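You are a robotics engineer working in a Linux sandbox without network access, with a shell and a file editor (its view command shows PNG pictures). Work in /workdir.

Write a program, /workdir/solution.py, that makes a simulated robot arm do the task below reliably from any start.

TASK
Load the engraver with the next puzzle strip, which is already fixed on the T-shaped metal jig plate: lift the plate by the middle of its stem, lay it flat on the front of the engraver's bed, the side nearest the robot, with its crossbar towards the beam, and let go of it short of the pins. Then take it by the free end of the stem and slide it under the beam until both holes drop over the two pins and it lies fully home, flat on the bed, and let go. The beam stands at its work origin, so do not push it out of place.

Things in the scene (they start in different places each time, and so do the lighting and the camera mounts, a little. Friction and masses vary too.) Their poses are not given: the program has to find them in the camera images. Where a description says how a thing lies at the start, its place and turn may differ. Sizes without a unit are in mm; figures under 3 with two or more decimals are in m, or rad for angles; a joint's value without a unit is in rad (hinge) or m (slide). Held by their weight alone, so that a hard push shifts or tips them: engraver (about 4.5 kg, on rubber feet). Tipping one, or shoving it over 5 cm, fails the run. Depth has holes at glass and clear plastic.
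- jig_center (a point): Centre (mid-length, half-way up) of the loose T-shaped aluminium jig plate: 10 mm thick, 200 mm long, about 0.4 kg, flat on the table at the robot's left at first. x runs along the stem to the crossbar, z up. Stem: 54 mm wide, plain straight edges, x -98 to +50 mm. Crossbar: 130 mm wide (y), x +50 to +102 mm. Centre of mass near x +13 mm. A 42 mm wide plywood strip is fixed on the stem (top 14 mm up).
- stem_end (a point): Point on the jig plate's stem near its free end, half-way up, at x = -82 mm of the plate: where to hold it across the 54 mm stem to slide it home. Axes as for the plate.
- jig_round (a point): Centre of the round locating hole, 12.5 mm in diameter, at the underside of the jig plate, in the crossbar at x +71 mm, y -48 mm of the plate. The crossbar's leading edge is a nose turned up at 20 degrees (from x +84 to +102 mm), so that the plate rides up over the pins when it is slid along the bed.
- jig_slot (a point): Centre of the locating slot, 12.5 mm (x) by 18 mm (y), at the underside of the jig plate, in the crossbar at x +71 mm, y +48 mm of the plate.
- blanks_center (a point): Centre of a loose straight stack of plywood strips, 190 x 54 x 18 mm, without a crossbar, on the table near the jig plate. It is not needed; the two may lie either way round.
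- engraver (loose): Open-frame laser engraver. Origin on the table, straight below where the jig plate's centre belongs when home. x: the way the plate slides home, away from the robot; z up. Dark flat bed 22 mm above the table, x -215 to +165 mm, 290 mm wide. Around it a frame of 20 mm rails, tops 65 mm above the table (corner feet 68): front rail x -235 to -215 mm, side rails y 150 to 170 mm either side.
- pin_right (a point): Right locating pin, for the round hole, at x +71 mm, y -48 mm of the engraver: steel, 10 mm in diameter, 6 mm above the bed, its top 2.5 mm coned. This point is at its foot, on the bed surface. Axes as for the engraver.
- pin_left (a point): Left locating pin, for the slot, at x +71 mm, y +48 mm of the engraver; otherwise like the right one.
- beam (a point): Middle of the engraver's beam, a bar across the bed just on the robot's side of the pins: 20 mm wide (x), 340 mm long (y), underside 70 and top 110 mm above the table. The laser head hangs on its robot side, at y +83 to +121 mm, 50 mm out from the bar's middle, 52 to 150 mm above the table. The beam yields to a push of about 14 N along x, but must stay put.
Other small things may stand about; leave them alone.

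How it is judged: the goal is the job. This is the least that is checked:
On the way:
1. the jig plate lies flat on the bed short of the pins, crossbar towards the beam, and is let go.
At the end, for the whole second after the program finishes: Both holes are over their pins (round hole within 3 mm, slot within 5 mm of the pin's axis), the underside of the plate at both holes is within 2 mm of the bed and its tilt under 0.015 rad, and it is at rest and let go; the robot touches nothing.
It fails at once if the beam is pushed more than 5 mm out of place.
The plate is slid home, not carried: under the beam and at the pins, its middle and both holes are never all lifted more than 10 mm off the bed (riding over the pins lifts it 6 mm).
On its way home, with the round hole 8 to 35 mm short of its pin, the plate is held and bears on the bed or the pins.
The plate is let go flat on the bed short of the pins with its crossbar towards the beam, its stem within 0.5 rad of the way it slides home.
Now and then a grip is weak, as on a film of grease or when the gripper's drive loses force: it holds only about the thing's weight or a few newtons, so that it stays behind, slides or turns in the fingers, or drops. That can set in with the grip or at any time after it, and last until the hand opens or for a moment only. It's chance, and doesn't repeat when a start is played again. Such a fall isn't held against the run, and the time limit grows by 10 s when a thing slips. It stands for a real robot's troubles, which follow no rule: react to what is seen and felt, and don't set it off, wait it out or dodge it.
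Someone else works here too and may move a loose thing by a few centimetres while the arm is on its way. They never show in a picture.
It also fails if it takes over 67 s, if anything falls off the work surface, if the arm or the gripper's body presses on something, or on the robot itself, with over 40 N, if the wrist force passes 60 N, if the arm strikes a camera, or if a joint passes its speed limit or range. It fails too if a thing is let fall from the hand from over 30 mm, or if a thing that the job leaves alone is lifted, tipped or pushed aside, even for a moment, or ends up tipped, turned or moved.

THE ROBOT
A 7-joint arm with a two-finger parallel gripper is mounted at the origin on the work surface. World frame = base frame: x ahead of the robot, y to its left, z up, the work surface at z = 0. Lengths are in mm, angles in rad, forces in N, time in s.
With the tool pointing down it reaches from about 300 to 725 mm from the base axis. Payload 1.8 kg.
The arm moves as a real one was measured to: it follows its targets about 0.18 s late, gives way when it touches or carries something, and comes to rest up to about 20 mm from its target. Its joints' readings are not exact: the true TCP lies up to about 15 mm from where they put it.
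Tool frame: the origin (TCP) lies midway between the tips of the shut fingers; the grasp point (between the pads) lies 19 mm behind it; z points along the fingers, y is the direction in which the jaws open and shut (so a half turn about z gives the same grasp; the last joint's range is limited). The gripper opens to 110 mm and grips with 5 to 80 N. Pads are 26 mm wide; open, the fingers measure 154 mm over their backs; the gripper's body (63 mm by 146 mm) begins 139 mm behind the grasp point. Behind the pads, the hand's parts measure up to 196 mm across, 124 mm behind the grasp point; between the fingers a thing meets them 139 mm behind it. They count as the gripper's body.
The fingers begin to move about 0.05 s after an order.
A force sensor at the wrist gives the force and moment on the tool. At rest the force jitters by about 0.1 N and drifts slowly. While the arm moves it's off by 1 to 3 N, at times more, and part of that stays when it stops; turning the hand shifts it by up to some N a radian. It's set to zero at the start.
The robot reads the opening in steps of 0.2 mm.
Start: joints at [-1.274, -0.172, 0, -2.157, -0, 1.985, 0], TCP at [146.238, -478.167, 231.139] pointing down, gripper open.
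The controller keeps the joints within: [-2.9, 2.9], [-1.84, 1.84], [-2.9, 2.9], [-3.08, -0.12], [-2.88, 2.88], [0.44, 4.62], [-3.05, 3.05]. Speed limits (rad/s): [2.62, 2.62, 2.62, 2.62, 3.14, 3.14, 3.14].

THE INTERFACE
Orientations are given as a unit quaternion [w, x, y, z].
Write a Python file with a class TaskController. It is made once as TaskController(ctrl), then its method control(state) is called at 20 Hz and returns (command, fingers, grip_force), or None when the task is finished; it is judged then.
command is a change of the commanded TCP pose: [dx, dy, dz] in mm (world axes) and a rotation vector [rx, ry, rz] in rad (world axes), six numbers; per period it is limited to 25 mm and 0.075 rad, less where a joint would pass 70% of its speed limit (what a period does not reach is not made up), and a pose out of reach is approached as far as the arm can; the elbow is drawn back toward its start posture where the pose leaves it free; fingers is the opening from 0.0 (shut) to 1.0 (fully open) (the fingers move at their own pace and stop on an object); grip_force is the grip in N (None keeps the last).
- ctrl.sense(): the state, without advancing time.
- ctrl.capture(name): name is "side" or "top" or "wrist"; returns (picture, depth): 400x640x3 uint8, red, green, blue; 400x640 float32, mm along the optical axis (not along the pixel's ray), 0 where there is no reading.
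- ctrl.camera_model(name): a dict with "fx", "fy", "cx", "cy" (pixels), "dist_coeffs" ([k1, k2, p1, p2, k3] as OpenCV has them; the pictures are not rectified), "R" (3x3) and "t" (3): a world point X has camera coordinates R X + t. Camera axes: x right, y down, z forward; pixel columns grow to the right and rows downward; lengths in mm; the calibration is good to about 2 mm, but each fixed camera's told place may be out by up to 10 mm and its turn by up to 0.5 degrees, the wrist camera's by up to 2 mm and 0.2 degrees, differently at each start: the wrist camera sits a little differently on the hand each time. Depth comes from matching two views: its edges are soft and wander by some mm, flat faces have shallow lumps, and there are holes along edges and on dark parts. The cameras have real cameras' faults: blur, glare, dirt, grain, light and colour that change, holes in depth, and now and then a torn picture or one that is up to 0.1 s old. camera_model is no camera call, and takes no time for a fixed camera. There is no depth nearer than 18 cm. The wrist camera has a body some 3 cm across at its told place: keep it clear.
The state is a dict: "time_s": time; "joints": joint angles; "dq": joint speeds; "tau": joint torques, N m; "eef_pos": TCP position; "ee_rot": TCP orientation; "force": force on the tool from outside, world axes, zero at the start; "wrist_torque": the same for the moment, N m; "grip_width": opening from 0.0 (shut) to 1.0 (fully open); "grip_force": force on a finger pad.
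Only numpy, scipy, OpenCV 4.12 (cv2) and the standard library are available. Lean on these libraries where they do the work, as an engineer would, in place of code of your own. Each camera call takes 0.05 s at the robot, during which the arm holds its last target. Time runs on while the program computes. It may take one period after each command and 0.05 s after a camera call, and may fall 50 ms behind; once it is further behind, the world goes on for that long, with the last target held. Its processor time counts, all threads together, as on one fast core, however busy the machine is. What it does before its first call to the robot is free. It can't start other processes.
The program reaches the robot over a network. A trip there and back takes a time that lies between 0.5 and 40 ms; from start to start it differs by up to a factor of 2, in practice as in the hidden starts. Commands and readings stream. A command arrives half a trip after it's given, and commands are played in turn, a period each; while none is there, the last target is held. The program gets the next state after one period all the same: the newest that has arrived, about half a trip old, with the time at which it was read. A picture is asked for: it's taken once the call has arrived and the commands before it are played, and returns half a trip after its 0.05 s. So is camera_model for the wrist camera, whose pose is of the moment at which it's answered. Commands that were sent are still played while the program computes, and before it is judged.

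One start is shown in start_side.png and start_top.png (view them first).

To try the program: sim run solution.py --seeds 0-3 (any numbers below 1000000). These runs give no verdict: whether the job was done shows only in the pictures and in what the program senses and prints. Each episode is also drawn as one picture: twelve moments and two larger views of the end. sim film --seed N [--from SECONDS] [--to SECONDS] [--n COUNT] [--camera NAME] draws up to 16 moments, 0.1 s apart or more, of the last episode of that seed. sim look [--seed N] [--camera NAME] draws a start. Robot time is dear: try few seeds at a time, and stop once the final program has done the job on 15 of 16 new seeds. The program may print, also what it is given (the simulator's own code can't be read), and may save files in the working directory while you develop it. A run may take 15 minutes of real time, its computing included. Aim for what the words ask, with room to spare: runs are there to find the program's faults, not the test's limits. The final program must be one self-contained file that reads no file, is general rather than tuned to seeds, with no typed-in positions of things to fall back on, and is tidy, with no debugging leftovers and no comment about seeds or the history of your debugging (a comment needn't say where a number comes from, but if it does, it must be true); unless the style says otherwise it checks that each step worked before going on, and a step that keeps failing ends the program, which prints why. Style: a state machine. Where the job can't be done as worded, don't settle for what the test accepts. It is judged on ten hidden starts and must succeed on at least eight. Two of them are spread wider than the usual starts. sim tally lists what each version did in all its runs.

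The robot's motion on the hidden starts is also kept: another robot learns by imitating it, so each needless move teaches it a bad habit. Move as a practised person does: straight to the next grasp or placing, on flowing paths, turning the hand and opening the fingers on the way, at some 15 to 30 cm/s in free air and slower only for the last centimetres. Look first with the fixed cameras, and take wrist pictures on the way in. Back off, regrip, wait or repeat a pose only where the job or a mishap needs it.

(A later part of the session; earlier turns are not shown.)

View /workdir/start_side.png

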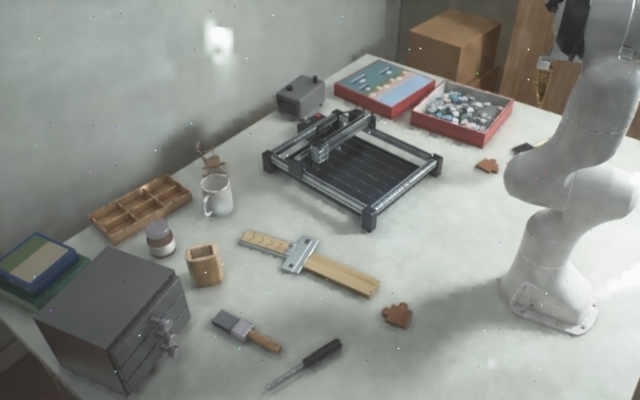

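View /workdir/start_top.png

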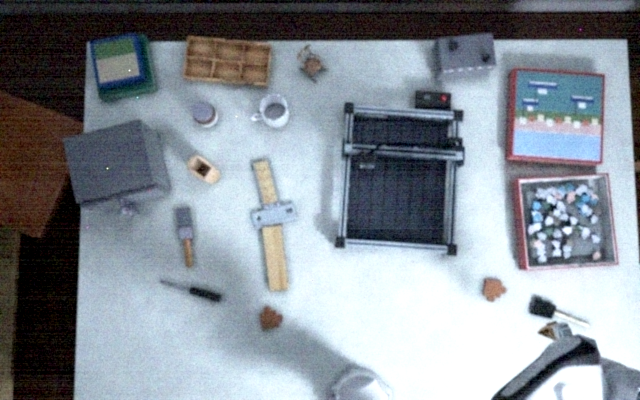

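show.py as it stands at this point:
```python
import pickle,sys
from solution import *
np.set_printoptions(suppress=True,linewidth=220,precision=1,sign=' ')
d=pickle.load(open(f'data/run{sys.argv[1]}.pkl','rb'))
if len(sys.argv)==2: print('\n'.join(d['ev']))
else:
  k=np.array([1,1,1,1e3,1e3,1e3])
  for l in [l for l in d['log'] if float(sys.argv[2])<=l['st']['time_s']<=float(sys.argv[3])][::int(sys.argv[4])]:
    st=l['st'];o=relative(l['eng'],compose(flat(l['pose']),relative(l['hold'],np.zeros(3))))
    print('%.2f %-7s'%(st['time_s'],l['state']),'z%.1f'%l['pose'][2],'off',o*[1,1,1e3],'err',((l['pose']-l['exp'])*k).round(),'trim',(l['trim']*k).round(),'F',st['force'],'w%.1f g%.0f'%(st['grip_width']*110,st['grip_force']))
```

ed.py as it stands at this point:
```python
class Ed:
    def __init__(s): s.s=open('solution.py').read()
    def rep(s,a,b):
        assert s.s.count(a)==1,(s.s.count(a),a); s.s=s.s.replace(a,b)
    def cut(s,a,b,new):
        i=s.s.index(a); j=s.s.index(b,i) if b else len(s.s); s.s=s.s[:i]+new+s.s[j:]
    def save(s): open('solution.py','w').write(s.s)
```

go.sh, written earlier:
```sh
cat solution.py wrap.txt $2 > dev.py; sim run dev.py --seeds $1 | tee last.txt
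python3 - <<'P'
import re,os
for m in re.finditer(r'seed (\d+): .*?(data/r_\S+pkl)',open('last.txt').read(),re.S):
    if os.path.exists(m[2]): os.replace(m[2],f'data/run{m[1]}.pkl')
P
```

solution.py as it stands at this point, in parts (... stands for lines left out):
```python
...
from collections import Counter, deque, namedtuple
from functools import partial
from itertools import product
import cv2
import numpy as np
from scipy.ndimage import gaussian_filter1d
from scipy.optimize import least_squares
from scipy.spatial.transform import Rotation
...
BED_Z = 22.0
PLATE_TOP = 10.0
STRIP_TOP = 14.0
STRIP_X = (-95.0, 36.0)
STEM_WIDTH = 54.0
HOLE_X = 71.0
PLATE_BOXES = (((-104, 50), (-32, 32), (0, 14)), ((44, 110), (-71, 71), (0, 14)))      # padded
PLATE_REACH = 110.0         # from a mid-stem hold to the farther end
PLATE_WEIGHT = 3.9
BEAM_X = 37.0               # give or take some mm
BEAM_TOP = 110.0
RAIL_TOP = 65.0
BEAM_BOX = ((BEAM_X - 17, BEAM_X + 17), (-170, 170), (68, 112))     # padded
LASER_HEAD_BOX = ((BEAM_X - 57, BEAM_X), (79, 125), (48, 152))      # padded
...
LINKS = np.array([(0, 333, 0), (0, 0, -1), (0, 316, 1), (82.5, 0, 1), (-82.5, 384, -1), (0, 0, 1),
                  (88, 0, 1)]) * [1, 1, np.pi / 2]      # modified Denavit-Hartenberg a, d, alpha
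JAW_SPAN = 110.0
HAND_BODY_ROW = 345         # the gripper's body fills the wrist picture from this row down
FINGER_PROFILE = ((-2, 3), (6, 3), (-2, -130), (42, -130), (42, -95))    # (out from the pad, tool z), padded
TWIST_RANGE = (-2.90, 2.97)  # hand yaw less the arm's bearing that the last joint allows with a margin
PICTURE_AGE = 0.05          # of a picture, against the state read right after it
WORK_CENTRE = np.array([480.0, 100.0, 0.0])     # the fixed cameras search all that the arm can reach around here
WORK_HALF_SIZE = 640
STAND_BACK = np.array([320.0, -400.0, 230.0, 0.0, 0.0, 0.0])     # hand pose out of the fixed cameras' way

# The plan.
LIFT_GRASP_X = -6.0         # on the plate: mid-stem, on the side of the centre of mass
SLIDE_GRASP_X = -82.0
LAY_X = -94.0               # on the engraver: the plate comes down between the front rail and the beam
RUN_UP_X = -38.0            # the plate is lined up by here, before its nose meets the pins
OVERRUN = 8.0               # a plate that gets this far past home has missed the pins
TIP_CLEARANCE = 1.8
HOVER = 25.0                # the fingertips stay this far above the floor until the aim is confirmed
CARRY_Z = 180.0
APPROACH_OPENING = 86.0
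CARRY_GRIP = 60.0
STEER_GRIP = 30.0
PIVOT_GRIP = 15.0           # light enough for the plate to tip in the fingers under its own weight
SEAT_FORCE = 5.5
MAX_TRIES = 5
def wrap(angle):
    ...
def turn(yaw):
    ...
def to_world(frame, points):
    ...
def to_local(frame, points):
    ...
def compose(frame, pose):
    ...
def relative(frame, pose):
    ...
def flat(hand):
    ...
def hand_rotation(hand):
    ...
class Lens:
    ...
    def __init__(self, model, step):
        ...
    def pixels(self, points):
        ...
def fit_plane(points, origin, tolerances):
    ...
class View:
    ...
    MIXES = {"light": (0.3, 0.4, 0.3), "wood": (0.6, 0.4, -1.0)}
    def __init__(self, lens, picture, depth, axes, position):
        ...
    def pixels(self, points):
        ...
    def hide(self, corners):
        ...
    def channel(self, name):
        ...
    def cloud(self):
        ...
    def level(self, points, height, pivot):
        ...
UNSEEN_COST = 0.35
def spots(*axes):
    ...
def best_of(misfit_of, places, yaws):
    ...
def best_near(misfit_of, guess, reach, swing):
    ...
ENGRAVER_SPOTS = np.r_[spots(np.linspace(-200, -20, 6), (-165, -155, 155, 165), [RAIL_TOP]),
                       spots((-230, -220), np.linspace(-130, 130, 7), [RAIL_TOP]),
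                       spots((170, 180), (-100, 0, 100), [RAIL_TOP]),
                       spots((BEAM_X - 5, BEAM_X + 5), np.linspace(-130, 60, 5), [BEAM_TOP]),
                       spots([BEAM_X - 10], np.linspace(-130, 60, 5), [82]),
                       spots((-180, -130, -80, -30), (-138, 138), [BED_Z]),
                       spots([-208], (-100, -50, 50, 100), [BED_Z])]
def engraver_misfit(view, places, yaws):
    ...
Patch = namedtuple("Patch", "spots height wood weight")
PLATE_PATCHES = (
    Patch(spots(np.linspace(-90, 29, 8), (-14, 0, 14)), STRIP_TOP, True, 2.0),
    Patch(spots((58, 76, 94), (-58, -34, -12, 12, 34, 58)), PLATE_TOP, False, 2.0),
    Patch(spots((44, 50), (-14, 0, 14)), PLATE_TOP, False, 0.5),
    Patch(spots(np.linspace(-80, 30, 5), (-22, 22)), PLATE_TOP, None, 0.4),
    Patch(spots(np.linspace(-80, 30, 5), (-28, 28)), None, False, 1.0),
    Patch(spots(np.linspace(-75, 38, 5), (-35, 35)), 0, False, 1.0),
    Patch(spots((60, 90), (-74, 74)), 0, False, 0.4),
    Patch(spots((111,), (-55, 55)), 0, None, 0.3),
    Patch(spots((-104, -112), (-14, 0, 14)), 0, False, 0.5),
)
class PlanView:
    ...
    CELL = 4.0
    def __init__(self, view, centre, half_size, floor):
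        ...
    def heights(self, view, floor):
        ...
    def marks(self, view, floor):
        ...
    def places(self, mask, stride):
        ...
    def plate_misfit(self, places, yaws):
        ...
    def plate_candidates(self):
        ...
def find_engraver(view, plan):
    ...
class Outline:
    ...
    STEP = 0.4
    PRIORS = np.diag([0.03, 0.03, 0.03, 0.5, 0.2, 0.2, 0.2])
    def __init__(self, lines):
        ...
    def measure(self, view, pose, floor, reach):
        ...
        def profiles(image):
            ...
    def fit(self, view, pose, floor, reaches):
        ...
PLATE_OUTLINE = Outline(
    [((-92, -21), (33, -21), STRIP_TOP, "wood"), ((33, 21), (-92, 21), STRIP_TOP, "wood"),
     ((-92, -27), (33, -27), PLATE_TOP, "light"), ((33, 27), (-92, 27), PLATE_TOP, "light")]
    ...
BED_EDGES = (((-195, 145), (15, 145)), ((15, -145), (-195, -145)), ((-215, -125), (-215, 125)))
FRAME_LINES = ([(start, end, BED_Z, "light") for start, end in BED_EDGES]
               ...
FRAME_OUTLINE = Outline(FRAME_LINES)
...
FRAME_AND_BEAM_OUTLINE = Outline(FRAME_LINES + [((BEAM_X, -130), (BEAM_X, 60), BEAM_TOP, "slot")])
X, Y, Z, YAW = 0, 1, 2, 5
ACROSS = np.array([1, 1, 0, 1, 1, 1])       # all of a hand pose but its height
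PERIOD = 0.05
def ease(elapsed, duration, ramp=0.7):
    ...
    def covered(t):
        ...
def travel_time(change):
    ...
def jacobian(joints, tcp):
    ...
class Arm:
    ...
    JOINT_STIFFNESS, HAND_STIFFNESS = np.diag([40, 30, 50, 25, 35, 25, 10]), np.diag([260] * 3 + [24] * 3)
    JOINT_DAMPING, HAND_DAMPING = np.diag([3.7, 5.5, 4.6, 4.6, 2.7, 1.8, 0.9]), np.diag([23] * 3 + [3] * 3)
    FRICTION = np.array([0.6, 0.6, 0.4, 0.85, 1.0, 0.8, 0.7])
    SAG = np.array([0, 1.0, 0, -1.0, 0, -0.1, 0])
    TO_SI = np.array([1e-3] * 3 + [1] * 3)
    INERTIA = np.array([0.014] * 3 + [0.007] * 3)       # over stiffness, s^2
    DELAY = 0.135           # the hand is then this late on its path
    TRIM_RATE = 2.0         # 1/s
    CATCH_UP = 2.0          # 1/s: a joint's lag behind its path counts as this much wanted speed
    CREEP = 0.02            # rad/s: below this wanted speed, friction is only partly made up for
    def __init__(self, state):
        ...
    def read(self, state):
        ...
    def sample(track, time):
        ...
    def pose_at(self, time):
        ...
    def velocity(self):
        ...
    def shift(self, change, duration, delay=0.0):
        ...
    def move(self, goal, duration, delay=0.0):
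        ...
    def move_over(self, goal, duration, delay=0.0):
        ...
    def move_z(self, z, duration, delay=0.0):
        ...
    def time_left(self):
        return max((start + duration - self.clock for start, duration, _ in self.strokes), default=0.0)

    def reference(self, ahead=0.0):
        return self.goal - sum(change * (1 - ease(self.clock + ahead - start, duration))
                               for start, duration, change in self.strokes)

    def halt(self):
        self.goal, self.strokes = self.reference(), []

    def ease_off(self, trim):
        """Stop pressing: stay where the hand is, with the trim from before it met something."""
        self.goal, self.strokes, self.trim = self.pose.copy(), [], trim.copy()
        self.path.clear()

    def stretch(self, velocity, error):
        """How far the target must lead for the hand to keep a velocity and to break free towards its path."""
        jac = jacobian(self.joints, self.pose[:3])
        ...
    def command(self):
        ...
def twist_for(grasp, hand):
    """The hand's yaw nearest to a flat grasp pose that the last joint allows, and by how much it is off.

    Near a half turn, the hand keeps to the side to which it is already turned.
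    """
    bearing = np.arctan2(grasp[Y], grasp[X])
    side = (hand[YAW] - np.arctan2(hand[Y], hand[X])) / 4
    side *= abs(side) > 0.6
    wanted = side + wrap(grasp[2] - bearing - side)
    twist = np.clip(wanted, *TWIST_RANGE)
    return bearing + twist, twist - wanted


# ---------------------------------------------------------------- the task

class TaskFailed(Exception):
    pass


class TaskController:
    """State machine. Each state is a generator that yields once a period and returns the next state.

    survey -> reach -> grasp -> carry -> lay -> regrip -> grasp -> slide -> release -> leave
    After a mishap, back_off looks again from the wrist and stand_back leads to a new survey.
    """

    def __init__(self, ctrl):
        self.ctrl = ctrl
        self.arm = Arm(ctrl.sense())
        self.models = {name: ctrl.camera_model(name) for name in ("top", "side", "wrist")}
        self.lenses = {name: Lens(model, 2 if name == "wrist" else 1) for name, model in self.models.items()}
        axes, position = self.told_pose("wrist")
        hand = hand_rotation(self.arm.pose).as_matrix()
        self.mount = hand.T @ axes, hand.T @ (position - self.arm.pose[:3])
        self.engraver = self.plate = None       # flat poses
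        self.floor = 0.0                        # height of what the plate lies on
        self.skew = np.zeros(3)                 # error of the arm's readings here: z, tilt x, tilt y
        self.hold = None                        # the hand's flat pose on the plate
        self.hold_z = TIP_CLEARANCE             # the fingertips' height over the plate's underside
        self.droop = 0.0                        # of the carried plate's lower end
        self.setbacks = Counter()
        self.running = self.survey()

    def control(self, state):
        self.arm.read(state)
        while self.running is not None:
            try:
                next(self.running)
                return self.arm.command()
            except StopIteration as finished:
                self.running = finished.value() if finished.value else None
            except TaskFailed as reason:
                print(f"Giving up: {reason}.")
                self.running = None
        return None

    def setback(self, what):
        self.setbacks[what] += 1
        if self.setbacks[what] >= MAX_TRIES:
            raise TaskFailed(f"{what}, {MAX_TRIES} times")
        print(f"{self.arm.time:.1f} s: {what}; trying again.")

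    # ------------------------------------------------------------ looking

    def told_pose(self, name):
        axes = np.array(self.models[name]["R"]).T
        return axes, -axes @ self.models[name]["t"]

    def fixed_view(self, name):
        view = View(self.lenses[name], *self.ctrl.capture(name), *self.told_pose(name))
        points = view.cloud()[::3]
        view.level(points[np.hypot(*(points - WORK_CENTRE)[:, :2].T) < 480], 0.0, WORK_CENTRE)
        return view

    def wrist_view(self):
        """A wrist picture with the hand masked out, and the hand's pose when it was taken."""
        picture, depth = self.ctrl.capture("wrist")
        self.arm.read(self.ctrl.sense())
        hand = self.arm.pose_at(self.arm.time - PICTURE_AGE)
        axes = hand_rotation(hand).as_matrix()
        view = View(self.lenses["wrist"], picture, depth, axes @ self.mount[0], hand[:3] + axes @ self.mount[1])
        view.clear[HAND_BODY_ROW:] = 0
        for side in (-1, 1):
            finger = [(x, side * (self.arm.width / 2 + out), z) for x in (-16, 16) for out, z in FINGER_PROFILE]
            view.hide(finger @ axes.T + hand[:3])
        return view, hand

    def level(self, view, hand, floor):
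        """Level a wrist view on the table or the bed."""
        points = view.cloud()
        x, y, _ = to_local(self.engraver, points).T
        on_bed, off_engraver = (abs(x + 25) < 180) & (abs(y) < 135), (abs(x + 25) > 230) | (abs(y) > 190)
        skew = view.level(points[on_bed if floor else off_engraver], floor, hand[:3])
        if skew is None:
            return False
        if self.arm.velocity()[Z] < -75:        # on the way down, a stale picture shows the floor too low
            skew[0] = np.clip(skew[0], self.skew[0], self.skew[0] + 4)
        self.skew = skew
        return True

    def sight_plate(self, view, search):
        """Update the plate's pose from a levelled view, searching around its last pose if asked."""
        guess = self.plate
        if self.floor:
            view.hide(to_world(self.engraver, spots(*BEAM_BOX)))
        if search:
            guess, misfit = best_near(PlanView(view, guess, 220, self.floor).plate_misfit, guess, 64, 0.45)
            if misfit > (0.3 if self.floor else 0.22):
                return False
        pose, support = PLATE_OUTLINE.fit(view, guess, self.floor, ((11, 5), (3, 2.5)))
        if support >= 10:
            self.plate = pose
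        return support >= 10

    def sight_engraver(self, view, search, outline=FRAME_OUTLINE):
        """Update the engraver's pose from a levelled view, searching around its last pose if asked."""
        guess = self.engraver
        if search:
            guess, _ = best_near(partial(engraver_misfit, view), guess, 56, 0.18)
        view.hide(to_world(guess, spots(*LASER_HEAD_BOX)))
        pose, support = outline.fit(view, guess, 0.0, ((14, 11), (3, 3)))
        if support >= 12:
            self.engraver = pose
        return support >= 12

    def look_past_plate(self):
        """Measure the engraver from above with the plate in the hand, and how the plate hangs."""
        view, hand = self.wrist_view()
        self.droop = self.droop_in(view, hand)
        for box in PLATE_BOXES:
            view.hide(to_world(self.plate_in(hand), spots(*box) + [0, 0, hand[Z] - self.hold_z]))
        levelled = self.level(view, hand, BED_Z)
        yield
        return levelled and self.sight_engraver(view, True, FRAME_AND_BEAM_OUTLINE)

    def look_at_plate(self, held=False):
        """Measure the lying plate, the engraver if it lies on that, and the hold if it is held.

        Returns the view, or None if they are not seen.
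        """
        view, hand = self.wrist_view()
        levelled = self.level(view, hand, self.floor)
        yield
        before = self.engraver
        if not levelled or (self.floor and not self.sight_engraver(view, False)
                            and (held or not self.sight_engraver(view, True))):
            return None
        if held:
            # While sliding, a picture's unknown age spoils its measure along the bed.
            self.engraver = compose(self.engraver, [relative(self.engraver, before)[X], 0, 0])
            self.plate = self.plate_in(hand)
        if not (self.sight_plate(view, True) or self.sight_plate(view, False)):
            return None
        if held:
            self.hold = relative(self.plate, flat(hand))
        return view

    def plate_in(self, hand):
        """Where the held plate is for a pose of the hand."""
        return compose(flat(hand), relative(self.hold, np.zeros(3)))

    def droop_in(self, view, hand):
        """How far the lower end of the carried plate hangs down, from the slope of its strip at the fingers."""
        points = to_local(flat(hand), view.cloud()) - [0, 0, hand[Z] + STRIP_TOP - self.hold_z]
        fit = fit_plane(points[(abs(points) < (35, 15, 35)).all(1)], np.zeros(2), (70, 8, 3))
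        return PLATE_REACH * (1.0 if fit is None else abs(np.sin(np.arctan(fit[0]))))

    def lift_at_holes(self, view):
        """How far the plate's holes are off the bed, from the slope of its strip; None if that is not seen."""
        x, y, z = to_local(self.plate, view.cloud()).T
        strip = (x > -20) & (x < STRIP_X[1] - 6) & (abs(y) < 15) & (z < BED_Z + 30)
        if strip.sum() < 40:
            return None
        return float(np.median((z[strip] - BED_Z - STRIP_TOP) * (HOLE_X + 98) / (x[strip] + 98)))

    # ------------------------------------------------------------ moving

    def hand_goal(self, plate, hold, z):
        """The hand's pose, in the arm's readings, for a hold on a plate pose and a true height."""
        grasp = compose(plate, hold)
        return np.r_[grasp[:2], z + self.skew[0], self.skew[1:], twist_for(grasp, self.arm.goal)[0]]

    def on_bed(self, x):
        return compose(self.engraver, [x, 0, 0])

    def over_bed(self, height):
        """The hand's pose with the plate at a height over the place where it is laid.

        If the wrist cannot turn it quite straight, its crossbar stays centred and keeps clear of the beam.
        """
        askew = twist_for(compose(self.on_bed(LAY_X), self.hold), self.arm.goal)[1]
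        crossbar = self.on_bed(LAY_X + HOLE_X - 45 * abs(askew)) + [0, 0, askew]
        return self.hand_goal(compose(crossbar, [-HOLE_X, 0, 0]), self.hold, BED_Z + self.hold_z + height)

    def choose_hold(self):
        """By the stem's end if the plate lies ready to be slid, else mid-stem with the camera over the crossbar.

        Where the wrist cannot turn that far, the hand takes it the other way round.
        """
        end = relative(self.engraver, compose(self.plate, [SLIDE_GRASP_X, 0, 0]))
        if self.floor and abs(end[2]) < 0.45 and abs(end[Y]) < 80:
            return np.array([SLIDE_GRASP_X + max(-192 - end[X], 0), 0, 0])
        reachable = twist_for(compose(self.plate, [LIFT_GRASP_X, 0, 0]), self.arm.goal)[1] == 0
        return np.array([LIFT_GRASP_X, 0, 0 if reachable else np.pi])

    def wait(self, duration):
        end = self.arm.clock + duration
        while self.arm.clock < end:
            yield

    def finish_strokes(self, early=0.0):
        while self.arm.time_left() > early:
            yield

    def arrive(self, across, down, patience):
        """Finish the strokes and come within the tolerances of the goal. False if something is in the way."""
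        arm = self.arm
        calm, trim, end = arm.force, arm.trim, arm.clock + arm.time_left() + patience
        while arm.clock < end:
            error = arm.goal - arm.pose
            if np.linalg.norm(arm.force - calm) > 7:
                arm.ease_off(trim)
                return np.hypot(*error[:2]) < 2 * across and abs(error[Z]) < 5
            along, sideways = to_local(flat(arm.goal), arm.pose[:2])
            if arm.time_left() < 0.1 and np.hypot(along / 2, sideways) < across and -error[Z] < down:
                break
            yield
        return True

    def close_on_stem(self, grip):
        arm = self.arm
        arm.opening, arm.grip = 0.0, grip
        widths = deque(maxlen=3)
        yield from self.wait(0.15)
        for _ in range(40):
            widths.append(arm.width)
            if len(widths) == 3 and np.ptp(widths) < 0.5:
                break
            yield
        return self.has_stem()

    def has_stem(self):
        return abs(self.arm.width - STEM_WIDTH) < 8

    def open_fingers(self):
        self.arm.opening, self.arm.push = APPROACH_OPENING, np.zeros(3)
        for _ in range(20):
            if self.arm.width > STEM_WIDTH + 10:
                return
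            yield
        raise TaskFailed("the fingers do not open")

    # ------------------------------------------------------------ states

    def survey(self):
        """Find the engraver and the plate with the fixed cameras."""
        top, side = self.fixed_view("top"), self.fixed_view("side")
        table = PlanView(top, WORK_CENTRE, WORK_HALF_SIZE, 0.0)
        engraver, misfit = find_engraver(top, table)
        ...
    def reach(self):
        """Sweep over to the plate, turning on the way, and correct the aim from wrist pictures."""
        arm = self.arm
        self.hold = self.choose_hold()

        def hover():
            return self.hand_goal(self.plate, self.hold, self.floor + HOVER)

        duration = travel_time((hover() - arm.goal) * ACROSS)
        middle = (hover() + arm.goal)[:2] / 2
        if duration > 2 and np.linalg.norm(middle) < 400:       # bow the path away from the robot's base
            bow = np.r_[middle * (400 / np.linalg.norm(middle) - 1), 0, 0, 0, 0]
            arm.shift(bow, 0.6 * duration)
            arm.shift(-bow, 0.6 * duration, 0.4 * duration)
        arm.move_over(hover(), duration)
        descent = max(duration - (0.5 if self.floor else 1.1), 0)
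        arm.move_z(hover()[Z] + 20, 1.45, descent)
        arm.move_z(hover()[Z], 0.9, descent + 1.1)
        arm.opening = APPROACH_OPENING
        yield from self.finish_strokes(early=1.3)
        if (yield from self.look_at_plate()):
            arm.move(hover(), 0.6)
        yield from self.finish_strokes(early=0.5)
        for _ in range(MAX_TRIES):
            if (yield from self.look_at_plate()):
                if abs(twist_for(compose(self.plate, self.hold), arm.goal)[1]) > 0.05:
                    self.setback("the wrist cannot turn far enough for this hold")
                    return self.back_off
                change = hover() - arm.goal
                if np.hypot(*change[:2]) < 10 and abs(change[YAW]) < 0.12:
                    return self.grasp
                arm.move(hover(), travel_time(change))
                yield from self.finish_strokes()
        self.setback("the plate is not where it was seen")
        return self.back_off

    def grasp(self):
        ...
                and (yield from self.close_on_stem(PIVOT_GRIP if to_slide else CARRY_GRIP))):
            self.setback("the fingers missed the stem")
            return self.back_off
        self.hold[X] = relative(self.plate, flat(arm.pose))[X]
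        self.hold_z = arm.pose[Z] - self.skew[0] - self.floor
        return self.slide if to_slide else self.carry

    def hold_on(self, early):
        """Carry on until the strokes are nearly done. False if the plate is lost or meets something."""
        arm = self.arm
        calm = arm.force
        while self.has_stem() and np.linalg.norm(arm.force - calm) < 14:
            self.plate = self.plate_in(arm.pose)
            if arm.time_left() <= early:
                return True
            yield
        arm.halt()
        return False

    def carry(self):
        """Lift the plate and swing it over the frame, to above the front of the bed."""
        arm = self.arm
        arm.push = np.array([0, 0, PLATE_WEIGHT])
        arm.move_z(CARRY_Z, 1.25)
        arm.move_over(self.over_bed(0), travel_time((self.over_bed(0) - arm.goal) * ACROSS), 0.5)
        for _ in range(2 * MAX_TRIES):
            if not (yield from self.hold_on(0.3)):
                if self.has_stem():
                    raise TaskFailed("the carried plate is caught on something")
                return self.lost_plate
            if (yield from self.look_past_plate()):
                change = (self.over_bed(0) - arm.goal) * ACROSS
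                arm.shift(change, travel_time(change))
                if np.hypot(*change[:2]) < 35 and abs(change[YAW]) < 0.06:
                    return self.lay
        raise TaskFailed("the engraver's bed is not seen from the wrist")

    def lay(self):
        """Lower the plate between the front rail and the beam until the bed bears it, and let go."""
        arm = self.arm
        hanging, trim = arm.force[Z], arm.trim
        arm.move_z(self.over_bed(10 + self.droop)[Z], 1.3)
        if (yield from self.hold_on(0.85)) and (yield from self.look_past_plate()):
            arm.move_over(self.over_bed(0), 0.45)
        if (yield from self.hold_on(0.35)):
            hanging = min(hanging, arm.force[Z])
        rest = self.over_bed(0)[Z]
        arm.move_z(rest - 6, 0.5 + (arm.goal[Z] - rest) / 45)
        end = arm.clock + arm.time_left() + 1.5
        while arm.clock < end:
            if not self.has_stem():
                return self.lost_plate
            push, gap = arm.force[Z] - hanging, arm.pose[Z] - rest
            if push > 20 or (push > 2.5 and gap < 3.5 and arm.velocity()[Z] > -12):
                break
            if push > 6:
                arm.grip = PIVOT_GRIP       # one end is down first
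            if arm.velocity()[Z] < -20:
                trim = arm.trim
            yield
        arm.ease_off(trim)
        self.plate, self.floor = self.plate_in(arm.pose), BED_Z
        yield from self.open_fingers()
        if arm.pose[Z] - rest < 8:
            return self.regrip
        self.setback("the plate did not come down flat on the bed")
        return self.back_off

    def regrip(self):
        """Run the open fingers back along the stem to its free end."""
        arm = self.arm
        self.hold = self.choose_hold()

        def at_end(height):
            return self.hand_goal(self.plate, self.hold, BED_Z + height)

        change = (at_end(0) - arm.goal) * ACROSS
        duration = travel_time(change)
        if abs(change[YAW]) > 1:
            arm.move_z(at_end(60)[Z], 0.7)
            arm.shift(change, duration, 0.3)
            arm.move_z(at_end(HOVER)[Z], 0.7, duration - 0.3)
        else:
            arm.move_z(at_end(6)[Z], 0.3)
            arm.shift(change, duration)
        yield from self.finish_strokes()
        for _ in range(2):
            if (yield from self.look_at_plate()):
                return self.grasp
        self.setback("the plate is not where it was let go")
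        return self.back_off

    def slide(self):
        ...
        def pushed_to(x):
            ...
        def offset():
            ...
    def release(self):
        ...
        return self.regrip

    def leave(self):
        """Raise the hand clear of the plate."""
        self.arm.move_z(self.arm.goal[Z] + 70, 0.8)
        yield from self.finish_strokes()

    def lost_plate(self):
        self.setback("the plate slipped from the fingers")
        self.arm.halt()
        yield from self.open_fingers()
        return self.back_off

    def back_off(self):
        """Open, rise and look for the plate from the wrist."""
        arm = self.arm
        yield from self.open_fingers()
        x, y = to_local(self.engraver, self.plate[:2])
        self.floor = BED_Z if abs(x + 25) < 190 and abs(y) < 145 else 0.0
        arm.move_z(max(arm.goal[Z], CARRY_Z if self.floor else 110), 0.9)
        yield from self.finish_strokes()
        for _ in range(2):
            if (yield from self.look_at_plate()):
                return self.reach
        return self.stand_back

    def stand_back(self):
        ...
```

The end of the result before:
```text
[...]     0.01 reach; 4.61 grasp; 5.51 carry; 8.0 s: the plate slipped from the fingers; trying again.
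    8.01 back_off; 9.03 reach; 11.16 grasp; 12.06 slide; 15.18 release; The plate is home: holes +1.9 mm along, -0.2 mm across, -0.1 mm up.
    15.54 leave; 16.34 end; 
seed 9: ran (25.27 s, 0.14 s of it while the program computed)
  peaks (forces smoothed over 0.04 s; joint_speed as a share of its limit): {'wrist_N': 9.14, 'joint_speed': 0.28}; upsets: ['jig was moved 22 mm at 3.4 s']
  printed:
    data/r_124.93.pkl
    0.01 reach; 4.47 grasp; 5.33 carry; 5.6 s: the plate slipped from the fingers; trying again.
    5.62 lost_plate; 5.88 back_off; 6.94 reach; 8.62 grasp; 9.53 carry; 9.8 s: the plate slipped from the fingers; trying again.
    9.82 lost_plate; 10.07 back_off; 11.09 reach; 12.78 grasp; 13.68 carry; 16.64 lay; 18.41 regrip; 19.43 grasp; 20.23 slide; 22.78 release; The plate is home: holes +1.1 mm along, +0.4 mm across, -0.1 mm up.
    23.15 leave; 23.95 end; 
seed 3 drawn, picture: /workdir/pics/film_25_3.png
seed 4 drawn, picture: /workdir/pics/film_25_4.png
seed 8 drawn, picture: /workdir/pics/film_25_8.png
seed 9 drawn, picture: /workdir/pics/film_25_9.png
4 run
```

```bash
cd /workdir; python3 show.py 9 5.0 5.7 1 | cut -c1-25,50-; python3 show.py 9 9.2 9.9 1| cut -c1-25,50-;  python3 show.py 9 13.4 14.1 1| cut -c1-25,50-; python3 show.py 9 | grep -A1 'fit plate' | head -24; python3 show.py 3 8.5 13.4 4; sim film --seed 3 --from 5.5 --to 13.5 --n 12 --camera side
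```

```text
5.03 grasp   z6.6 off [-2[-1. -0.  1. -2.  3. -0.] trim [ 2.  1. -1.  2. -4. -1.] F [-0.2 -0.3 -0.8] w86.1 g0
5.08 grasp   z5.7 off [-2[-1. -1.  0. -3.  4. -1.] trim [ 2.  1. -1.  2. -4. -1.] F [-0.7  0.2 -0.3] w86.1 g0
5.12 grasp   z5.4 off [-2[-1. -1.  0. -3.  4. -3.] trim [ 2.  1. -1.  2. -4. -1.] F [-0.5 -0.  -0.4] w81.1 g0
5.17 grasp   z5.4 off [-2[-0. -2.  0. -3.  3. -4.] trim [ 2.  1. -1.  2. -5. -0.] F [-0.6 -0.2  0. ] w66.2 g0
5.22 grasp   z5.5 off [-2[ 0. -2.  0. -3.  2. -5.] trim [ 2.  2. -1.  3. -5.  0.] F [-1.2 -0.5 -0.3] w50.5 g60
5.28 grasp   z5.4 off [-2[ 0. -2.  0. -3.  2. -5.] trim [ 2.  2. -1.  3. -5.  1.] F [-1.2 -0.   2.1] w50.5 g60
5.33 carry   z5.4 off [-2[ 0. -2.  0. -4.  2. -5.] trim [ 2.  2. -1.  3. -5.  1.] F [-1.6 -0.8  4.3] w50.5 g60
5.38 carry   z5.4 off [-2[ 0. -2.  0. -4.  2. -4.] trim [ 2.  2. -1.  4. -6.  1.] F [-1.4 -0.7  3.8] w50.5 g60
5.42 carry   z5.4 off [-2[ 0. -2.  0. -4.  1. -4.] trim [ 2.  3. -1.  4. -6.  2.] F [-0.7 -0.4  1.7] w48.5 g37
5.47 carry   z5.7 off [-2[ 1. -2.  0. -4.  1. -4.] trim [ 2.  3. -1.  5. -6.  2.] F [-0.7 -0.1 -3.1] w50.0 g25
5.53 carry   z6.6 off [-2[ 1. -2.  0. -2.  1. -3.] trim [ 2.  3. -1.  5. -6.  3.] F [-1.1 -0.3 -2.7] w50.0 g24
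5.58 carry   z8.7 off [-2[ 1. -1.  1.  0.  2. -2.] trim [ 2.  3. -1.  5. -6.  3.] F [-0.6 -0.3 -3.4] w49.3 g24
5.62 lost_plate z12.3 offerr [ 2. -1.  1.  2.  3. -1.] trim [ 2.  3. -1.  5. -6.  3.] F [-1.7 -1.7  2.5] w39.1 g13
5.67 lost_plate z17.7 offerr [ 3. -1.  2.  3.  4. -0.] trim [ 1.  3. -1.  4. -7.  3.] F [-1.1 -1.2 -1.4] w24.1 g0
9.22 grasp   z6.0 off [-2[-1. -1.  0. -3.  4.  1.] trim [ 2.  1. -0.  0. -5. -3.] F [-0.5 -0.  -0.2] w86.1 g0
9.28 grasp   z5.9 off [-2[-1. -1.  0. -3.  5.  0.] trim [ 2.  1. -0.  0. -6. -3.] F [-0.7 -0.2 -0.1] w81.1 g0
9.32 grasp   z5.9 off [-2[-1. -2.  0. -3.  4.  0.] trim [ 2.  1. -1.  1. -6. -3.] F [-0.6 -0.  -0.6] w66.2 g0
9.38 grasp   z6.0 off [-2[-0. -2.  0. -2.  3. -0.] trim [ 2.  1. -1.  1. -7. -3.] F [-0.8  0.3 -0.6] w48.3 g62
9.43 grasp   z6.0 off [-2[-0. -2.  0. -2.  3. -0.] trim [ 2.  1. -1.  1. -7. -3.] F [-0.7 -0.5 -0.4] w46.3 g60
9.47 grasp   z6.0 off [-2[-0. -2.  0. -3.  3. -0.] trim [ 2.  2. -1.  1. -7. -3.] F [-0.7 -0.2 -0.3] w46.3 g60
9.53 carry   z6.0 off [-2[-0. -2.  0. -3.  3. -0.] trim [ 2.  2. -1.  2. -8. -3.] F [-0.7 -0.4 -0.1] w46.3 g60
9.57 carry   z6.0 off [-2[-0. -2.  0. -3.  3.  0.] trim [ 3.  2. -1.  2. -8. -3.] F [-1.1 -0.6  0.2] w47.5 g34
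9.62 carry   z6.0 off [-2[-0. -2.  0. -3.  3.  0.] trim [ 3.  2. -1.  2. -8. -3.] F [-1.2 -0.6  0.4] w51.5 g12
9.68 carry   z6.3 off [-2[-0. -1.  0. -3.  2.  0.] trim [ 3.  2. -1.  2. -8. -3.] F [-1.3 -0.5 -1.7] w51.5 g10
9.72 carry   z7.5 off [-2[ 1. -1.  1. -2.  1.  0.] trim [ 2.  2. -1.  3. -9. -3.] F [-1.4 -0.5 -1.9] w51.5 g10
9.78 carry   z10.0 off [- [ 1. -1.  2. -1. -1. -0.] trim [ 2.  2. -1.  3. -9. -3.] F [-1.  -0.7 -1.9] w50.8 g10
9.82 lost_plate z14.2 offerr [ 3. -1.  3. -1. -2. -2.] trim [ 2.  2. -1.  3. -8. -3.] F [-3.6 -1.3 -8.3] w38.1 g19
9.88 lost_plate z20.0 offerr [ 4. -0.  4.  0. -3. -4.] trim [ 2.  2. -2.  3. -8. -3.] F [-1.  -1.3 -1. ] w22.1 g0
13.43 grasp   z5.9 off [- [-1. -1.  0. -2.  5.  0.] trim [ 2.  1. -1. -2. -8. -3.] F [-1.  -0.2 -0. ] w81.1 g0
13.47 grasp   z6.0 off [- [-1. -1.  0. -2.  5.  0.] trim [ 3.  1. -1. -2. -8. -3.] F [-1.   0.1 -0.3] w66.2 g0
13.53 grasp   z6.0 off [- [-1. -1.  0. -2.  4. -0.] trim [ 3.  1. -1. -2. -9. -3.] F [-0.7  0.1 -0.2] w48.3 g62
13.57 grasp   z6.0 off [- [-1. -1.  0. -2.  4. -0.] trim [ 3.  1. -1. -2. -9. -3.] F [-0.8 -0.2 -0.5] w46.3 g60
13.62 grasp   z6.0 off [- [-1. -1.  0. -2.  4. -0.] trim [ 3.  1. -1. -2. -9. -3.] F [-0.9 -0.3 -0.3] w46.3 g60
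13.68 carry   z6.0 off [- [-1. -1.  0. -2.  4.  0.] trim [  3.   1.  -1.  -1. -10.  -3.] F [-0.7 -0.4 -0.6] w46.0 g60
13.72 carry   z6.0 off [- [-1. -1.  0. -2.  4.  0.] trim [  3.   1.  -1.  -1. -10.  -3.] F [-1.  -0.3 -0.4] w46.0 g60
13.78 carry   z6.0 off [- [-1. -1.  0. -2.  4.  0.] trim [  3.   1.  -1.  -1. -11.  -3.] F [-0.9 -0.2 -0.3] w46.0 g60
13.82 carry   z6.2 off [- [-1. -1.  0. -2.  3.  0.] trim [  3.   1.  -1.  -1. -11.  -3.] F [-1.  -0.4 -3.6] w46.0 g60
13.88 carry   z7.0 off [- [-0. -0.  0. -1.  2.  0.] trim [  3.   1.  -1.  -1. -11.  -3.] F [-0.9 -0.2 -4. ] w46.0 g60
13.93 carry   z8.8 off [- [ 0. -0.  0. -1.  2. -0.] trim [  3.   1.  -1.  -1. -11.  -3.] F [-0.8 -0.6 -4.9] w46.0 g60
13.97 carry   z12.0 off [r [ 1. -0.  0. -1.  1. -1.] trim [  3.   1.  -1.  -1. -11.  -3.] F [-0.2 -0.  -4.5] w46.0 g60
14.03 carry   z16.6 off [r [ 2. -0.  1. -2.  1. -1.] trim [  3.   2.  -1.  -0. -12.  -3.] F [-1.3  0.  -4.4] w46.0 g60
14.07 carry   z23.0 off [r [ 3. -0.  1. -3.  1. -3.] trim [  2.   2.  -1.  -0. -12.  -3.] F [-1.1  0.2 -4.5] w46.0 g60
   fit plate [394.62 273.4 ] 2.4685 n=25 from [ 3.67 -0.4   0.01]
  ^ t=3.60 hand [417.01 270.17 131.51   2.32] skew [  3.96 -10.42 -22.65] hold [-6.  0.  0.] cpu 0.015
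--
   fit plate [393.73 277.11] 2.4801 n=36 from [ 2.63  1.69 -0.03]
  ^ t=4.47 hand [400.18 271.51  38.86   2.47] skew [  3.4   -3.74 -20.9 ] hold [-6.  0.  0.] cpu 0.023
--
   fit plate [395.84 277.43] 2.4782 n=34 from [1.57 1.58 0.02]
  ^ t=6.94 hand [397.28 274.15 111.05   2.48] skew [  4.09  -5.53 -21.76] hold [-6.  0.  0.] cpu 0.013
--
   fit plate [395.75 278.03] 2.4771 n=40 from [2.71 2.88 0.02]
  ^ t=7.81 hand [397.95 273.16  74.11   2.48] skew [  4.13  -4.61 -21.68] hold [-6.  0.  0.] cpu 0.013
--
   fit plate [395.56 278.72] 2.4802 n=36 from [-0.58  0.42 -0.02]
  ^ t=8.62 hand [400.77 274.67  38.67   2.48] skew [  3.98  -3.32 -20.69] hold [-6.  0.  0.] cpu 0.019
--
   fit plate [396.77 277.8 ] 2.4724 n=39 from [ 0.54 -0.15 -0.05]
  ^ t=11.09 hand [399.84 275.83 111.03   2.48] skew [  4.05  -5.45 -21.95] hold [-6.  0.  0.] cpu 0.022
--
   fit plate [396.94 278.15] 2.4712 n=37 from [-0.09  0.38 -0.04]
  ^ t=11.91 hand [397.86 273.27  77.98   2.47] skew [  4.1   -4.31 -21.28] hold [-6.  0.  0.] cpu 0.014
--
   fit plate [396.58 278.95] 2.4734 n=38 from [2.36 2.88 0.02]
  ^ t=12.78 hand [401.66 275.14  38.39   2.47] skew [  3.99  -2.97 -20.39] hold [-6.  0.  0.] cpu 0.026
--
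8.53 carry   z181.3 off [-103.3   55.8  257.8] err [-3.  2.  1. -0. -1.  4.] trim [ 2. -3. -7. -9.  3. -5.] F [ 0.2 -1.5 -3.6] w51.8 g5
8.79 lay     z177.5 off [-100.4   16.1   62.8] err [-2.  3. -3. -4.  3.  6.] trim [ 3. -4. -7. -8.  2. -8.] F [-0.3 -1.1 -3.6] w51.8 g5
8.99 lay     z177.0 off [-95.9   5.7  16.9] err [ 1.  2. -3. -5.  3.  3.] trim [ 4. -5. -6. -6.  0. -9.] F [ 0.2 -0.4 -3.7] w51.8 g5
9.19 lay     z176.7 off [-90.4   0.1  -1.8] err [ 4. -1. -0. -3. -6. -4.] trim [ 2. -5. -5. -5.  2. -8.] F [ 0.6 -0.5 -2.7] w51.8 g5
9.46 lay     z164.9 off [-91.6  -4.  -21.6] err [  1.  -5.  -4.  -2.  -3. -12.] trim [ 2. -4. -4. -4.  4. -5.] F [-0.5 -0.5 -3.4] w51.8 g5
9.66 lay     z156.7 off [-93.7  -5.7 -10.2] err [-1. -6. -2. -2. -1. -5.] trim [ 2. -2. -3. -4.  4. -2.] F [-0.4 -0.2 -3.5] w51.8 g5
9.86 lay     z150.2 off [-94.5  -4.7  -1.4] err [-1. -5.  0. -4.  1. -1.] trim [ 2.  0. -3. -2.  4. -1.] F [-0.5 -0.5 -3.8] w51.8 g5
10.06 lay     z146.4 off [-93.9  -0.1   6.2] err [ 0. -0.  1. -5.  1.  6.] trim [ 2.  1. -4. -0.  4. -2.] F [-0.2  0.6 -3.7] w51.8 g5
10.26 lay     z142.9 off [-93.3   0.    1.2] err [ 1. -0.  1. -2. -2.  1.] trim [ 2.  1. -4.  1.  4. -4.] F [-1.  -0.1  1.2] w51.8 g5
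10.46 lay     z140.6 off [-92.3  -2.1  -3.7] err [ 1. -2.  6. -4. -7. -4.] trim [ 1.  1. -5.  2.  6. -3.] F [-1.6 -0.2  1.3] w51.8 g5
10.66 lay     z130.1 off [-93.   -1.5  -6.8] err [ 1. -2.  6. -2. -7. -7.] trim [ 1.  2. -8.  3.  9. -1.] F [-0.9 -0.1 -1.8] w51.5 g5
10.86 lay     z113.4 off [-94.6  -0.4  -4.1] err [-1. -0. -1. -1.  0. -4.] trim [ 1.  3. -9.  4. 10.  2.] F [-0.   0.5 -2.7] w51.5 g5
11.06 lay     z99.7 off [-94.9  -0.3  -2.4] err [-1. -0. -4. -1.  5. -2.] trim [ 1.  3. -7.  4.  9.  3.] F [-0.7  0.4 -2.2] w51.5 g5
11.26 lay     z90.4 off [-94.2  -0.2  -2.4] err [-0. -0. -3. -1.  5. -2.] trim [ 2.  3. -6.  4.  7.  4.] F [-0.3  0.1 -2.7] w51.5 g5
11.46 lay     z82.4 off [-93.7  -0.2  -1.2] err [ 0. -0. -1. -0.  2. -1.] trim [ 2.  3. -5.  4.  5.  4.] F [-0.9 -0.2 -2.6] w51.5 g5
11.66 lay     z73.4 off [-93.7   0.   -0.9] err [ 0.  0.  0. -1.  1. -1.] trim [ 1.  3. -5.  5.  5.  5.] F [-0.1 -0.2 -2.3] w51.5 g5
11.86 lay     z63.3 off [-93.9   0.4  -0.7] err [ 0.  0.  0.  0.  0. -1.] trim [ 1.  3. -5.  5.  5.  5.] F [-0.2  0.2 -2.9] w51.5 g5
12.06 lay     z53.0 off [-93.9   0.   -0.1] err [ 0.  0.  0. -1.  0. -0.] trim [ 1.  3. -5.  5.  5.  5.] F [-0.5 -0.  -2.5] w51.5 g5
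12.26 lay     z42.6 off [-93.7   0.4  -0.7] err [ 0.  0.  0. -0.  0. -1.] trim [ 1.  3. -5.  5.  4.  5.] F [-0.4  0.3 -1.8] w51.3 g5
12.46 lay     z34.2 off [-92.9   0.3  -0.3] err [ 1.  0.  2. -0. -1. -0.] trim [ 1.  2. -6.  5.  4.  5.] F [-1.3  0.2  3.3] w51.5 g5
12.66 lay     z34.0 off [-91.    0.1  -0.1] err [ 3. -0.  8. -1. -6. -0.] trim [ 0.  2. -8.  6.  6.  6.] F [-1.4  0.2  4. ] w51.5 g5
12.86 lay     z33.6 off [-90.1   0.1   0.1] err [ 4. -0. 10. -2. -9.  0.] trim [ -1.   3. -12.   6.   9.   6.] F [-2.   0.4  6.5] w51.5 g5
13.06 lay     z32.8 off [-89.9   0.1   0.2] err [  4.  -0.  10.  -2. -11.   0.] trim [ -3.   3. -16.   7.  14.   6.] F [-2.   0.4  8.1] w51.8 g5
13.26 regrip  z30.0 off [-18.9   0.4   0.7] err [-1.  0. -2.  0.  3.  0.] trim [ 1.  2. -5.  5.  4.  5.] F [-1.3 -0.5 -1.6] w71.4 g0
picture: /workdir/pics/part_0_3.png
```

View /workdir/pics/part_0_3.png

```bash
cd /workdir; python3 - <<'E'
import pickle,numpy as np,re
for s in range(11):
    d=pickle.load(open(f'data/run{s}.pkl','rb'));L=d['log']
    sk=[(float(m[1]),float(m[2])) for m in (re.search(r't=(\S+).*skew \[ *(\S+)',e) for e in d['ev']) if m]
    print(s,['%s z%.1f w%.1f Fz%.1f'%(b['state'],b['pose'][2]-[z for t,z in sk if t<b['st']['time_s']][-1],b['st']['grip_width']*110,b['st']['force'][2]) for a,b in zip(L,L[1:]) if a['state']=='grasp'!=b['state']])
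E
```

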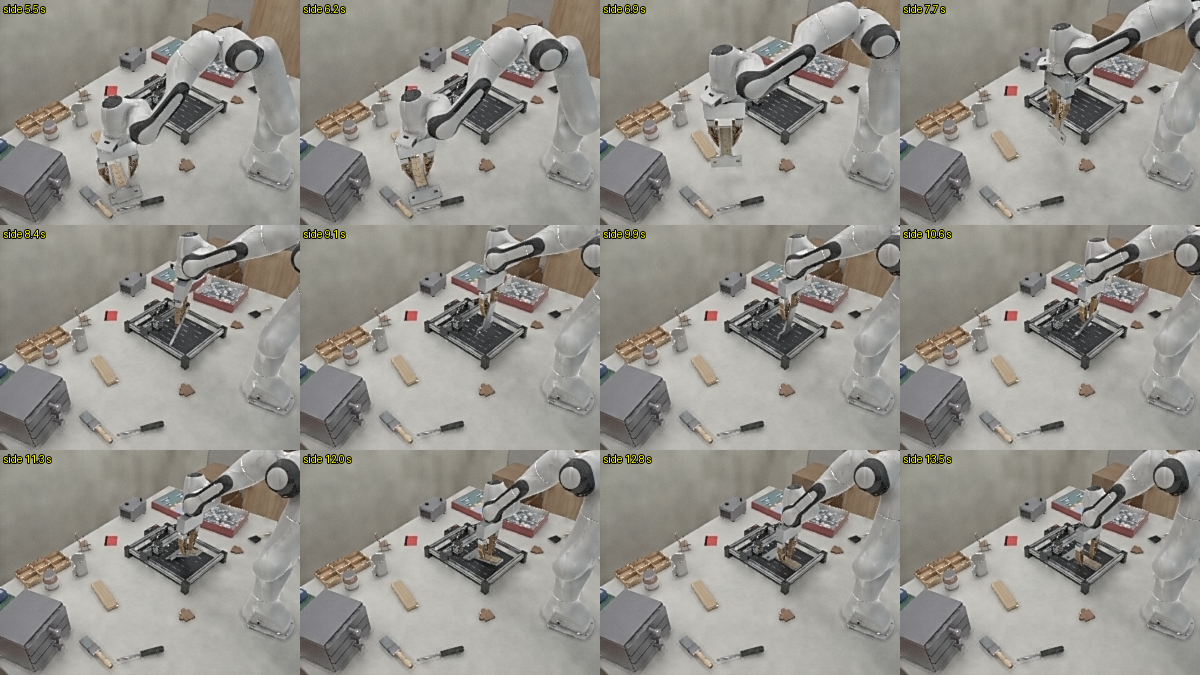

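```text
0 ['carry z1.9 w50.5 Fz0.6', 'slide z24.7 w51.3 Fz0.3']
1 ['carry z2.8 w50.5 Fz2.5', 'slide z24.9 w51.3 Fz-0.1']
2 ['carry z2.9 w50.8 Fz1.9', 'slide z25.3 w51.3 Fz0.6']
3 ['carry z2.4 w50.5 Fz2.5', 'slide z24.3 w51.5 Fz-0.2']
4 ['carry z3.3 w50.8 Fz3.8', 'carry z2.7 w50.8 Fz0.7', 'slide z24.8 w51.8 Fz-0.0']
5 ['carry z2.3 w50.5 Fz1.8', 'slide z24.5 w51.3 Fz0.3', 'slide z22.5 w50.3 Fz1.5']
6 ['carry z2.1 w50.3 Fz2.8', 'slide z23.3 w51.0 Fz-0.8']
7 ['carry z2.7 w50.5 Fz3.5', 'slide z24.5 w51.0 Fz-0.1', 'slide z24.7 w48.8 Fz0.3', 'slide z24.4 w49.0 Fz0.1']
8 ['carry z3.0 w50.5 Fz3.7', 'slide z24.9 w51.5 Fz-1.2']
9 ['carry z2.0 w50.5 Fz4.3', 'carry z2.0 w46.3 Fz-0.1', 'carry z2.0 w46.0 Fz-0.6', 'slide z24.8 w51.0 Fz-0.4']
10 ['carry z2.8 w50.8 Fz2.9', 'slide z24.3 w51.3 Fz0.7']
```

```bash
cd /workdir; python3 - <<'E'
from ed import Ed
e=Ed()
e.rep("CARRY_Z = 180.0","CARRY_Z = 190.0")
e.rep("TIP_CLEARANCE = 1.8","TIP_CLEARANCE = 1.3")
e.rep("return abs(self.arm.width - STEM_WIDTH) < 8","return -15 < self.arm.width - STEM_WIDTH < 6        # the fingers bend under the grip")
e.rep('''    # ------------------------------------------------------------ states
''','''    def hold_on(self, early):
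        """Carry on until the strokes are nearly done. False if the plate is lost or meets something."""
        arm = self.arm
        calm = arm.force
        while self.has_stem() and np.linalg.norm(arm.force - calm) < 14:
            self.plate = self.plate_in(arm.pose)
            if arm.time_left() <= early:
                return True
            yield
        arm.halt()
        return False

    def set_down(self, floor, hanging):
        """Lower the plate until the floor takes its weight, and let go. False if it did not come down flat."""
        arm = self.arm
        rest, trim = floor + self.hold_z + self.skew[0], arm.trim
        arm.move_z(rest - 6, 0.5 + (arm.goal[Z] - rest) / 45)
        end = arm.clock + arm.time_left() + 1.5
        while arm.clock < end and self.has_stem():
            push, gap, sinking = arm.force[Z] - hanging, arm.pose[Z] - rest, -arm.velocity()[Z]
            if push > 20 or (sinking < 12 and ((push > 2.5 and gap < 3.5) or (push > 7 and gap < 8))):
                break
            if push > 6:
                arm.grip = PIVOT_GRIP       # one end is down first
            if sinking > 20:
                trim = arm.trim
            yield
        arm.ease_off(trim)
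        self.plate, self.floor = self.plate_in(arm.pose), floor
        yield from self.open_fingers()
        return arm.pose[Z] - rest < 8

    # ------------------------------------------------------------ states
''')
i=e.s.rindex("    def hold_on(self");j=e.s.index("    def regrip(self")
e.s=e.s[:i]+'''    def carry(self):
        """Lift the plate and swing it over the frame, to above the front of the bed."""
        arm = self.arm
        self.picked_at = arm.goal
        arm.push = np.array([0, 0, PLATE_WEIGHT])
        arm.move_z(CARRY_Z, 1.3)
        arm.move_over(self.over_bed(0), travel_time((self.over_bed(0) - arm.goal) * ACROSS), 0.5)
        for early in (arm.time_left() - 0.45, arm.time_left() - 1.15):
            if not (yield from self.hold_on(early)):
                return self.put_back if self.has_stem() else self.lost_plate
            self.droop = self.droop_in(*self.wrist_view())
            if self.droop > 20 and self.has_stem():
                return self.put_back
            yield
        for _ in range(2 * MAX_TRIES):
            if not (yield from self.hold_on(0.3)):
                return self.put_back if self.has_stem() else self.lost_plate
            if (yield from self.look_past_plate()):
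                change = (self.over_bed(0) - arm.goal) * ACROSS
                arm.shift(change, travel_time(change))
                if np.hypot(*change[:2]) < 35 and abs(change[YAW]) < 0.06:
                    return self.lay
        return self.put_back

    def lay(self):
        """Lower the plate between the front rail and the beam until the bed bears it, and let go."""
        arm = self.arm
        hanging = arm.force[Z]
        arm.move_z(self.over_bed(10 + self.droop)[Z], 1.3)
        if (yield from self.hold_on(0.85)) and (yield from self.look_past_plate()):
            arm.move_over(self.over_bed(0), 0.45)
        if (yield from self.hold_on(0.35)):
            hanging = min(hanging, arm.force[Z])
        if not self.has_stem():
            return self.lost_plate
        if (yield from self.set_down(BED_Z, hanging)):
            return self.regrip
        self.setback("the plate did not come down flat on the bed")
        return self.back_off

'''+e.s[j:]
e.rep('''    def lost_plate(self):
''','''    def put_back(self):
        """Return the plate to where it lay, to take it afresh."""
        arm = self.arm
        self.setback("the plate tipped in the fingers" if self.droop > 20 else "no clear way onto the bed was found")
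        hanging = arm.force[Z]
        arm.halt()
        arm.move_over(self.picked_at, travel_time((self.picked_at - arm.goal) * ACROSS))
        arm.move_z(min(arm.goal[Z], self.picked_at[Z] + PLATE_REACH), arm.time_left() + 0.2)
        yield from self.hold_on(0.2)
        if self.has_stem():
            yield from self.set_down(self.floor, hanging)
        return self.back_off

    def lost_plate(self):
        """Stop and open the empty fingers."""
''')
e.rep("        self.droop = 0.0 ","        self.picked_at = None                   # the hand's pose when it lifted the plate\n        self.droop = 0.0 ")
e.rep("CARRY_Z if self.floor else 110), 0.9)","CARRY_Z if self.floor else 75), 0.9)")
e.rep('''        middle = (hover() + arm.goal)[:2] / 2
''','''        if duration > 1.3 and arm.goal[Z] < CARRY_Z - 10:
            arm.move_z(CARRY_Z, 0.9)
            yield from self.wait(0.5)
        middle = (hover() + arm.goal)[:2] / 2
''')
e.rep('''    def halt(self):
        self.goal, self.strokes = self.reference(), []
''','''    def halt(self):
        """Brake within a fifth of a second."""
        here = self.reference()
        run_out = (here - self.reference(-PERIOD)) / PERIOD * 0.1
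        self.goal, self.strokes = here + run_out, [(self.clock - 0.2, 0.4, 2 * run_out)]
''')
e.rep("After a mishap, back_off looks","After a mishap (put_back, lost_plate), back_off looks")
e.save()
E
cat > h2.txt <<'E'
def HOOK(s,r):
    c,f,g=r; k=int(s.models['top']['t'][0]); nm=s.running.__name__; d=s.__dict__.setdefault('h',{}); t=s.arm.time
    d.setdefault(nm,t); first=not s.setbacks
    if k==108 and 'back_off' not in d and nm in('carry','put_back') : g=5
    if k==116 and first and nm=='carry' and t-d['carry']>2.0: f=.7
    if k==77 and first and nm=='carry' and t-d['carry']>1.6: f=.7
    if k==124 and nm=='carry' and 'e' not in d: d['e']=1; s.engraver=s.engraver+[30,-30,.08]
    if k==124 and nm=='slide' and 'b' not in d:
        d['b']=1; o=s.on_bed; s.on_bed=lambda x:o(x)+[0,0 if 'release' in d else 7,0]
    return c,f,g
E
bash go.sh 3,4,8,9 h2.txt
```

```text
seed 3: ran (23.96 s, 0.25 s of it while the program computed)
  peaks (forces smoothed over 0.04 s; joint_speed as a share of its limit): {'wrist_N': 10.94, 'joint_speed': 0.32}; upsets: ['jig was moved 25 mm at 3.5 s']
  printed:
    data/r_108.55.pkl
    0.07 reach; 4.97 grasp; 5.83 carry; 6.4 s: the plate tipped in the fingers; trying again.
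    6.33 put_back; 8.84 back_off; 9.86 reach; 11.54 grasp; 12.39 carry; 15.54 lay; 17.31 regrip; 18.32 grasp; 19.02 slide; 21.48 release; The plate is home: holes +1.2 mm along, +0.7 mm across, -0.1 mm up.
    21.84 leave; 22.64 end; 
seed 4: ran (21.73 s, 0.14 s of it while the program computed)
  peaks (forces smoothed over 0.04 s; joint_speed as a share of its limit): {'wrist_N': 9.92, 'joint_speed': 0.33}
  printed:
    data/r_116.32.pkl
    0.01 reach; 4.65 grasp; 5.55 carry; 7.7 s: the plate slipped from the fingers; trying again.
    7.72 back_off; 8.74 reach; 10.42 grasp; 11.27 carry; 13.30 lay; 15.12 regrip; 16.12 grasp; 16.82 slide; 19.27 release; The plate is home: holes +1.3 mm along, +0.2 mm across, -0.3 mm up.
    19.62 leave; 20.43 end; 
seed 8: ran (21.45 s, 0.17 s of it while the program computed)
  peaks (forces smoothed over 0.04 s; joint_speed as a share of its limit): {'wrist_N': 10.24, 'joint_speed': 0.31}; upsets: ['jig was moved 16 mm at 3.6 s']
  printed:
    data/r_77.72.pkl
    0.01 reach; 4.67 grasp; 5.57 carry; 7.3 s: the plate slipped from the fingers; trying again.
    7.35 back_off; 8.37 reach; 10.03 grasp; 10.88 carry; 12.97 lay; 14.78 regrip; 15.80 grasp; 16.50 slide; 18.98 release; The plate is home: holes +1.4 mm along, -0.2 mm across, -0.1 mm up.
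    19.34 leave; 20.14 end; 
seed 9: ran (19.32 s, 0.16 s of it while the program computed)
  peaks (forces smoothed over 0.04 s; joint_speed as a share of its limit): {'wrist_N': 12.51, 'joint_speed': 0.29}; upsets: ['jig was moved 22 mm at 3.4 s']
  printed:
    data/r_124.93.pkl
    0.01 reach; 4.49 grasp; 5.34 carry; 8.39 lay; 10.16 regrip; 11.18 grasp; 11.97 slide; 14.47 release; 14.8 s: the plate has slipped or has not dropped over the pins; trying again.
    14.84 regrip; 15.42 grasp; 15.97 slide; 16.83 release; The plate is home: holes -1.2 mm along, -0.8 mm across, -0.1 mm up.
    17.20 leave; 18.00 end; 
seed 3 drawn, picture: /workdir/pics/film_29_3.png
seed 4 drawn, picture: /workdir/pics/film_29_4.png
seed 8 drawn, picture: /workdir/pics/film_29_8.png
seed 9 drawn, picture: /workdir/pics/film_29_9.png
4 run
```

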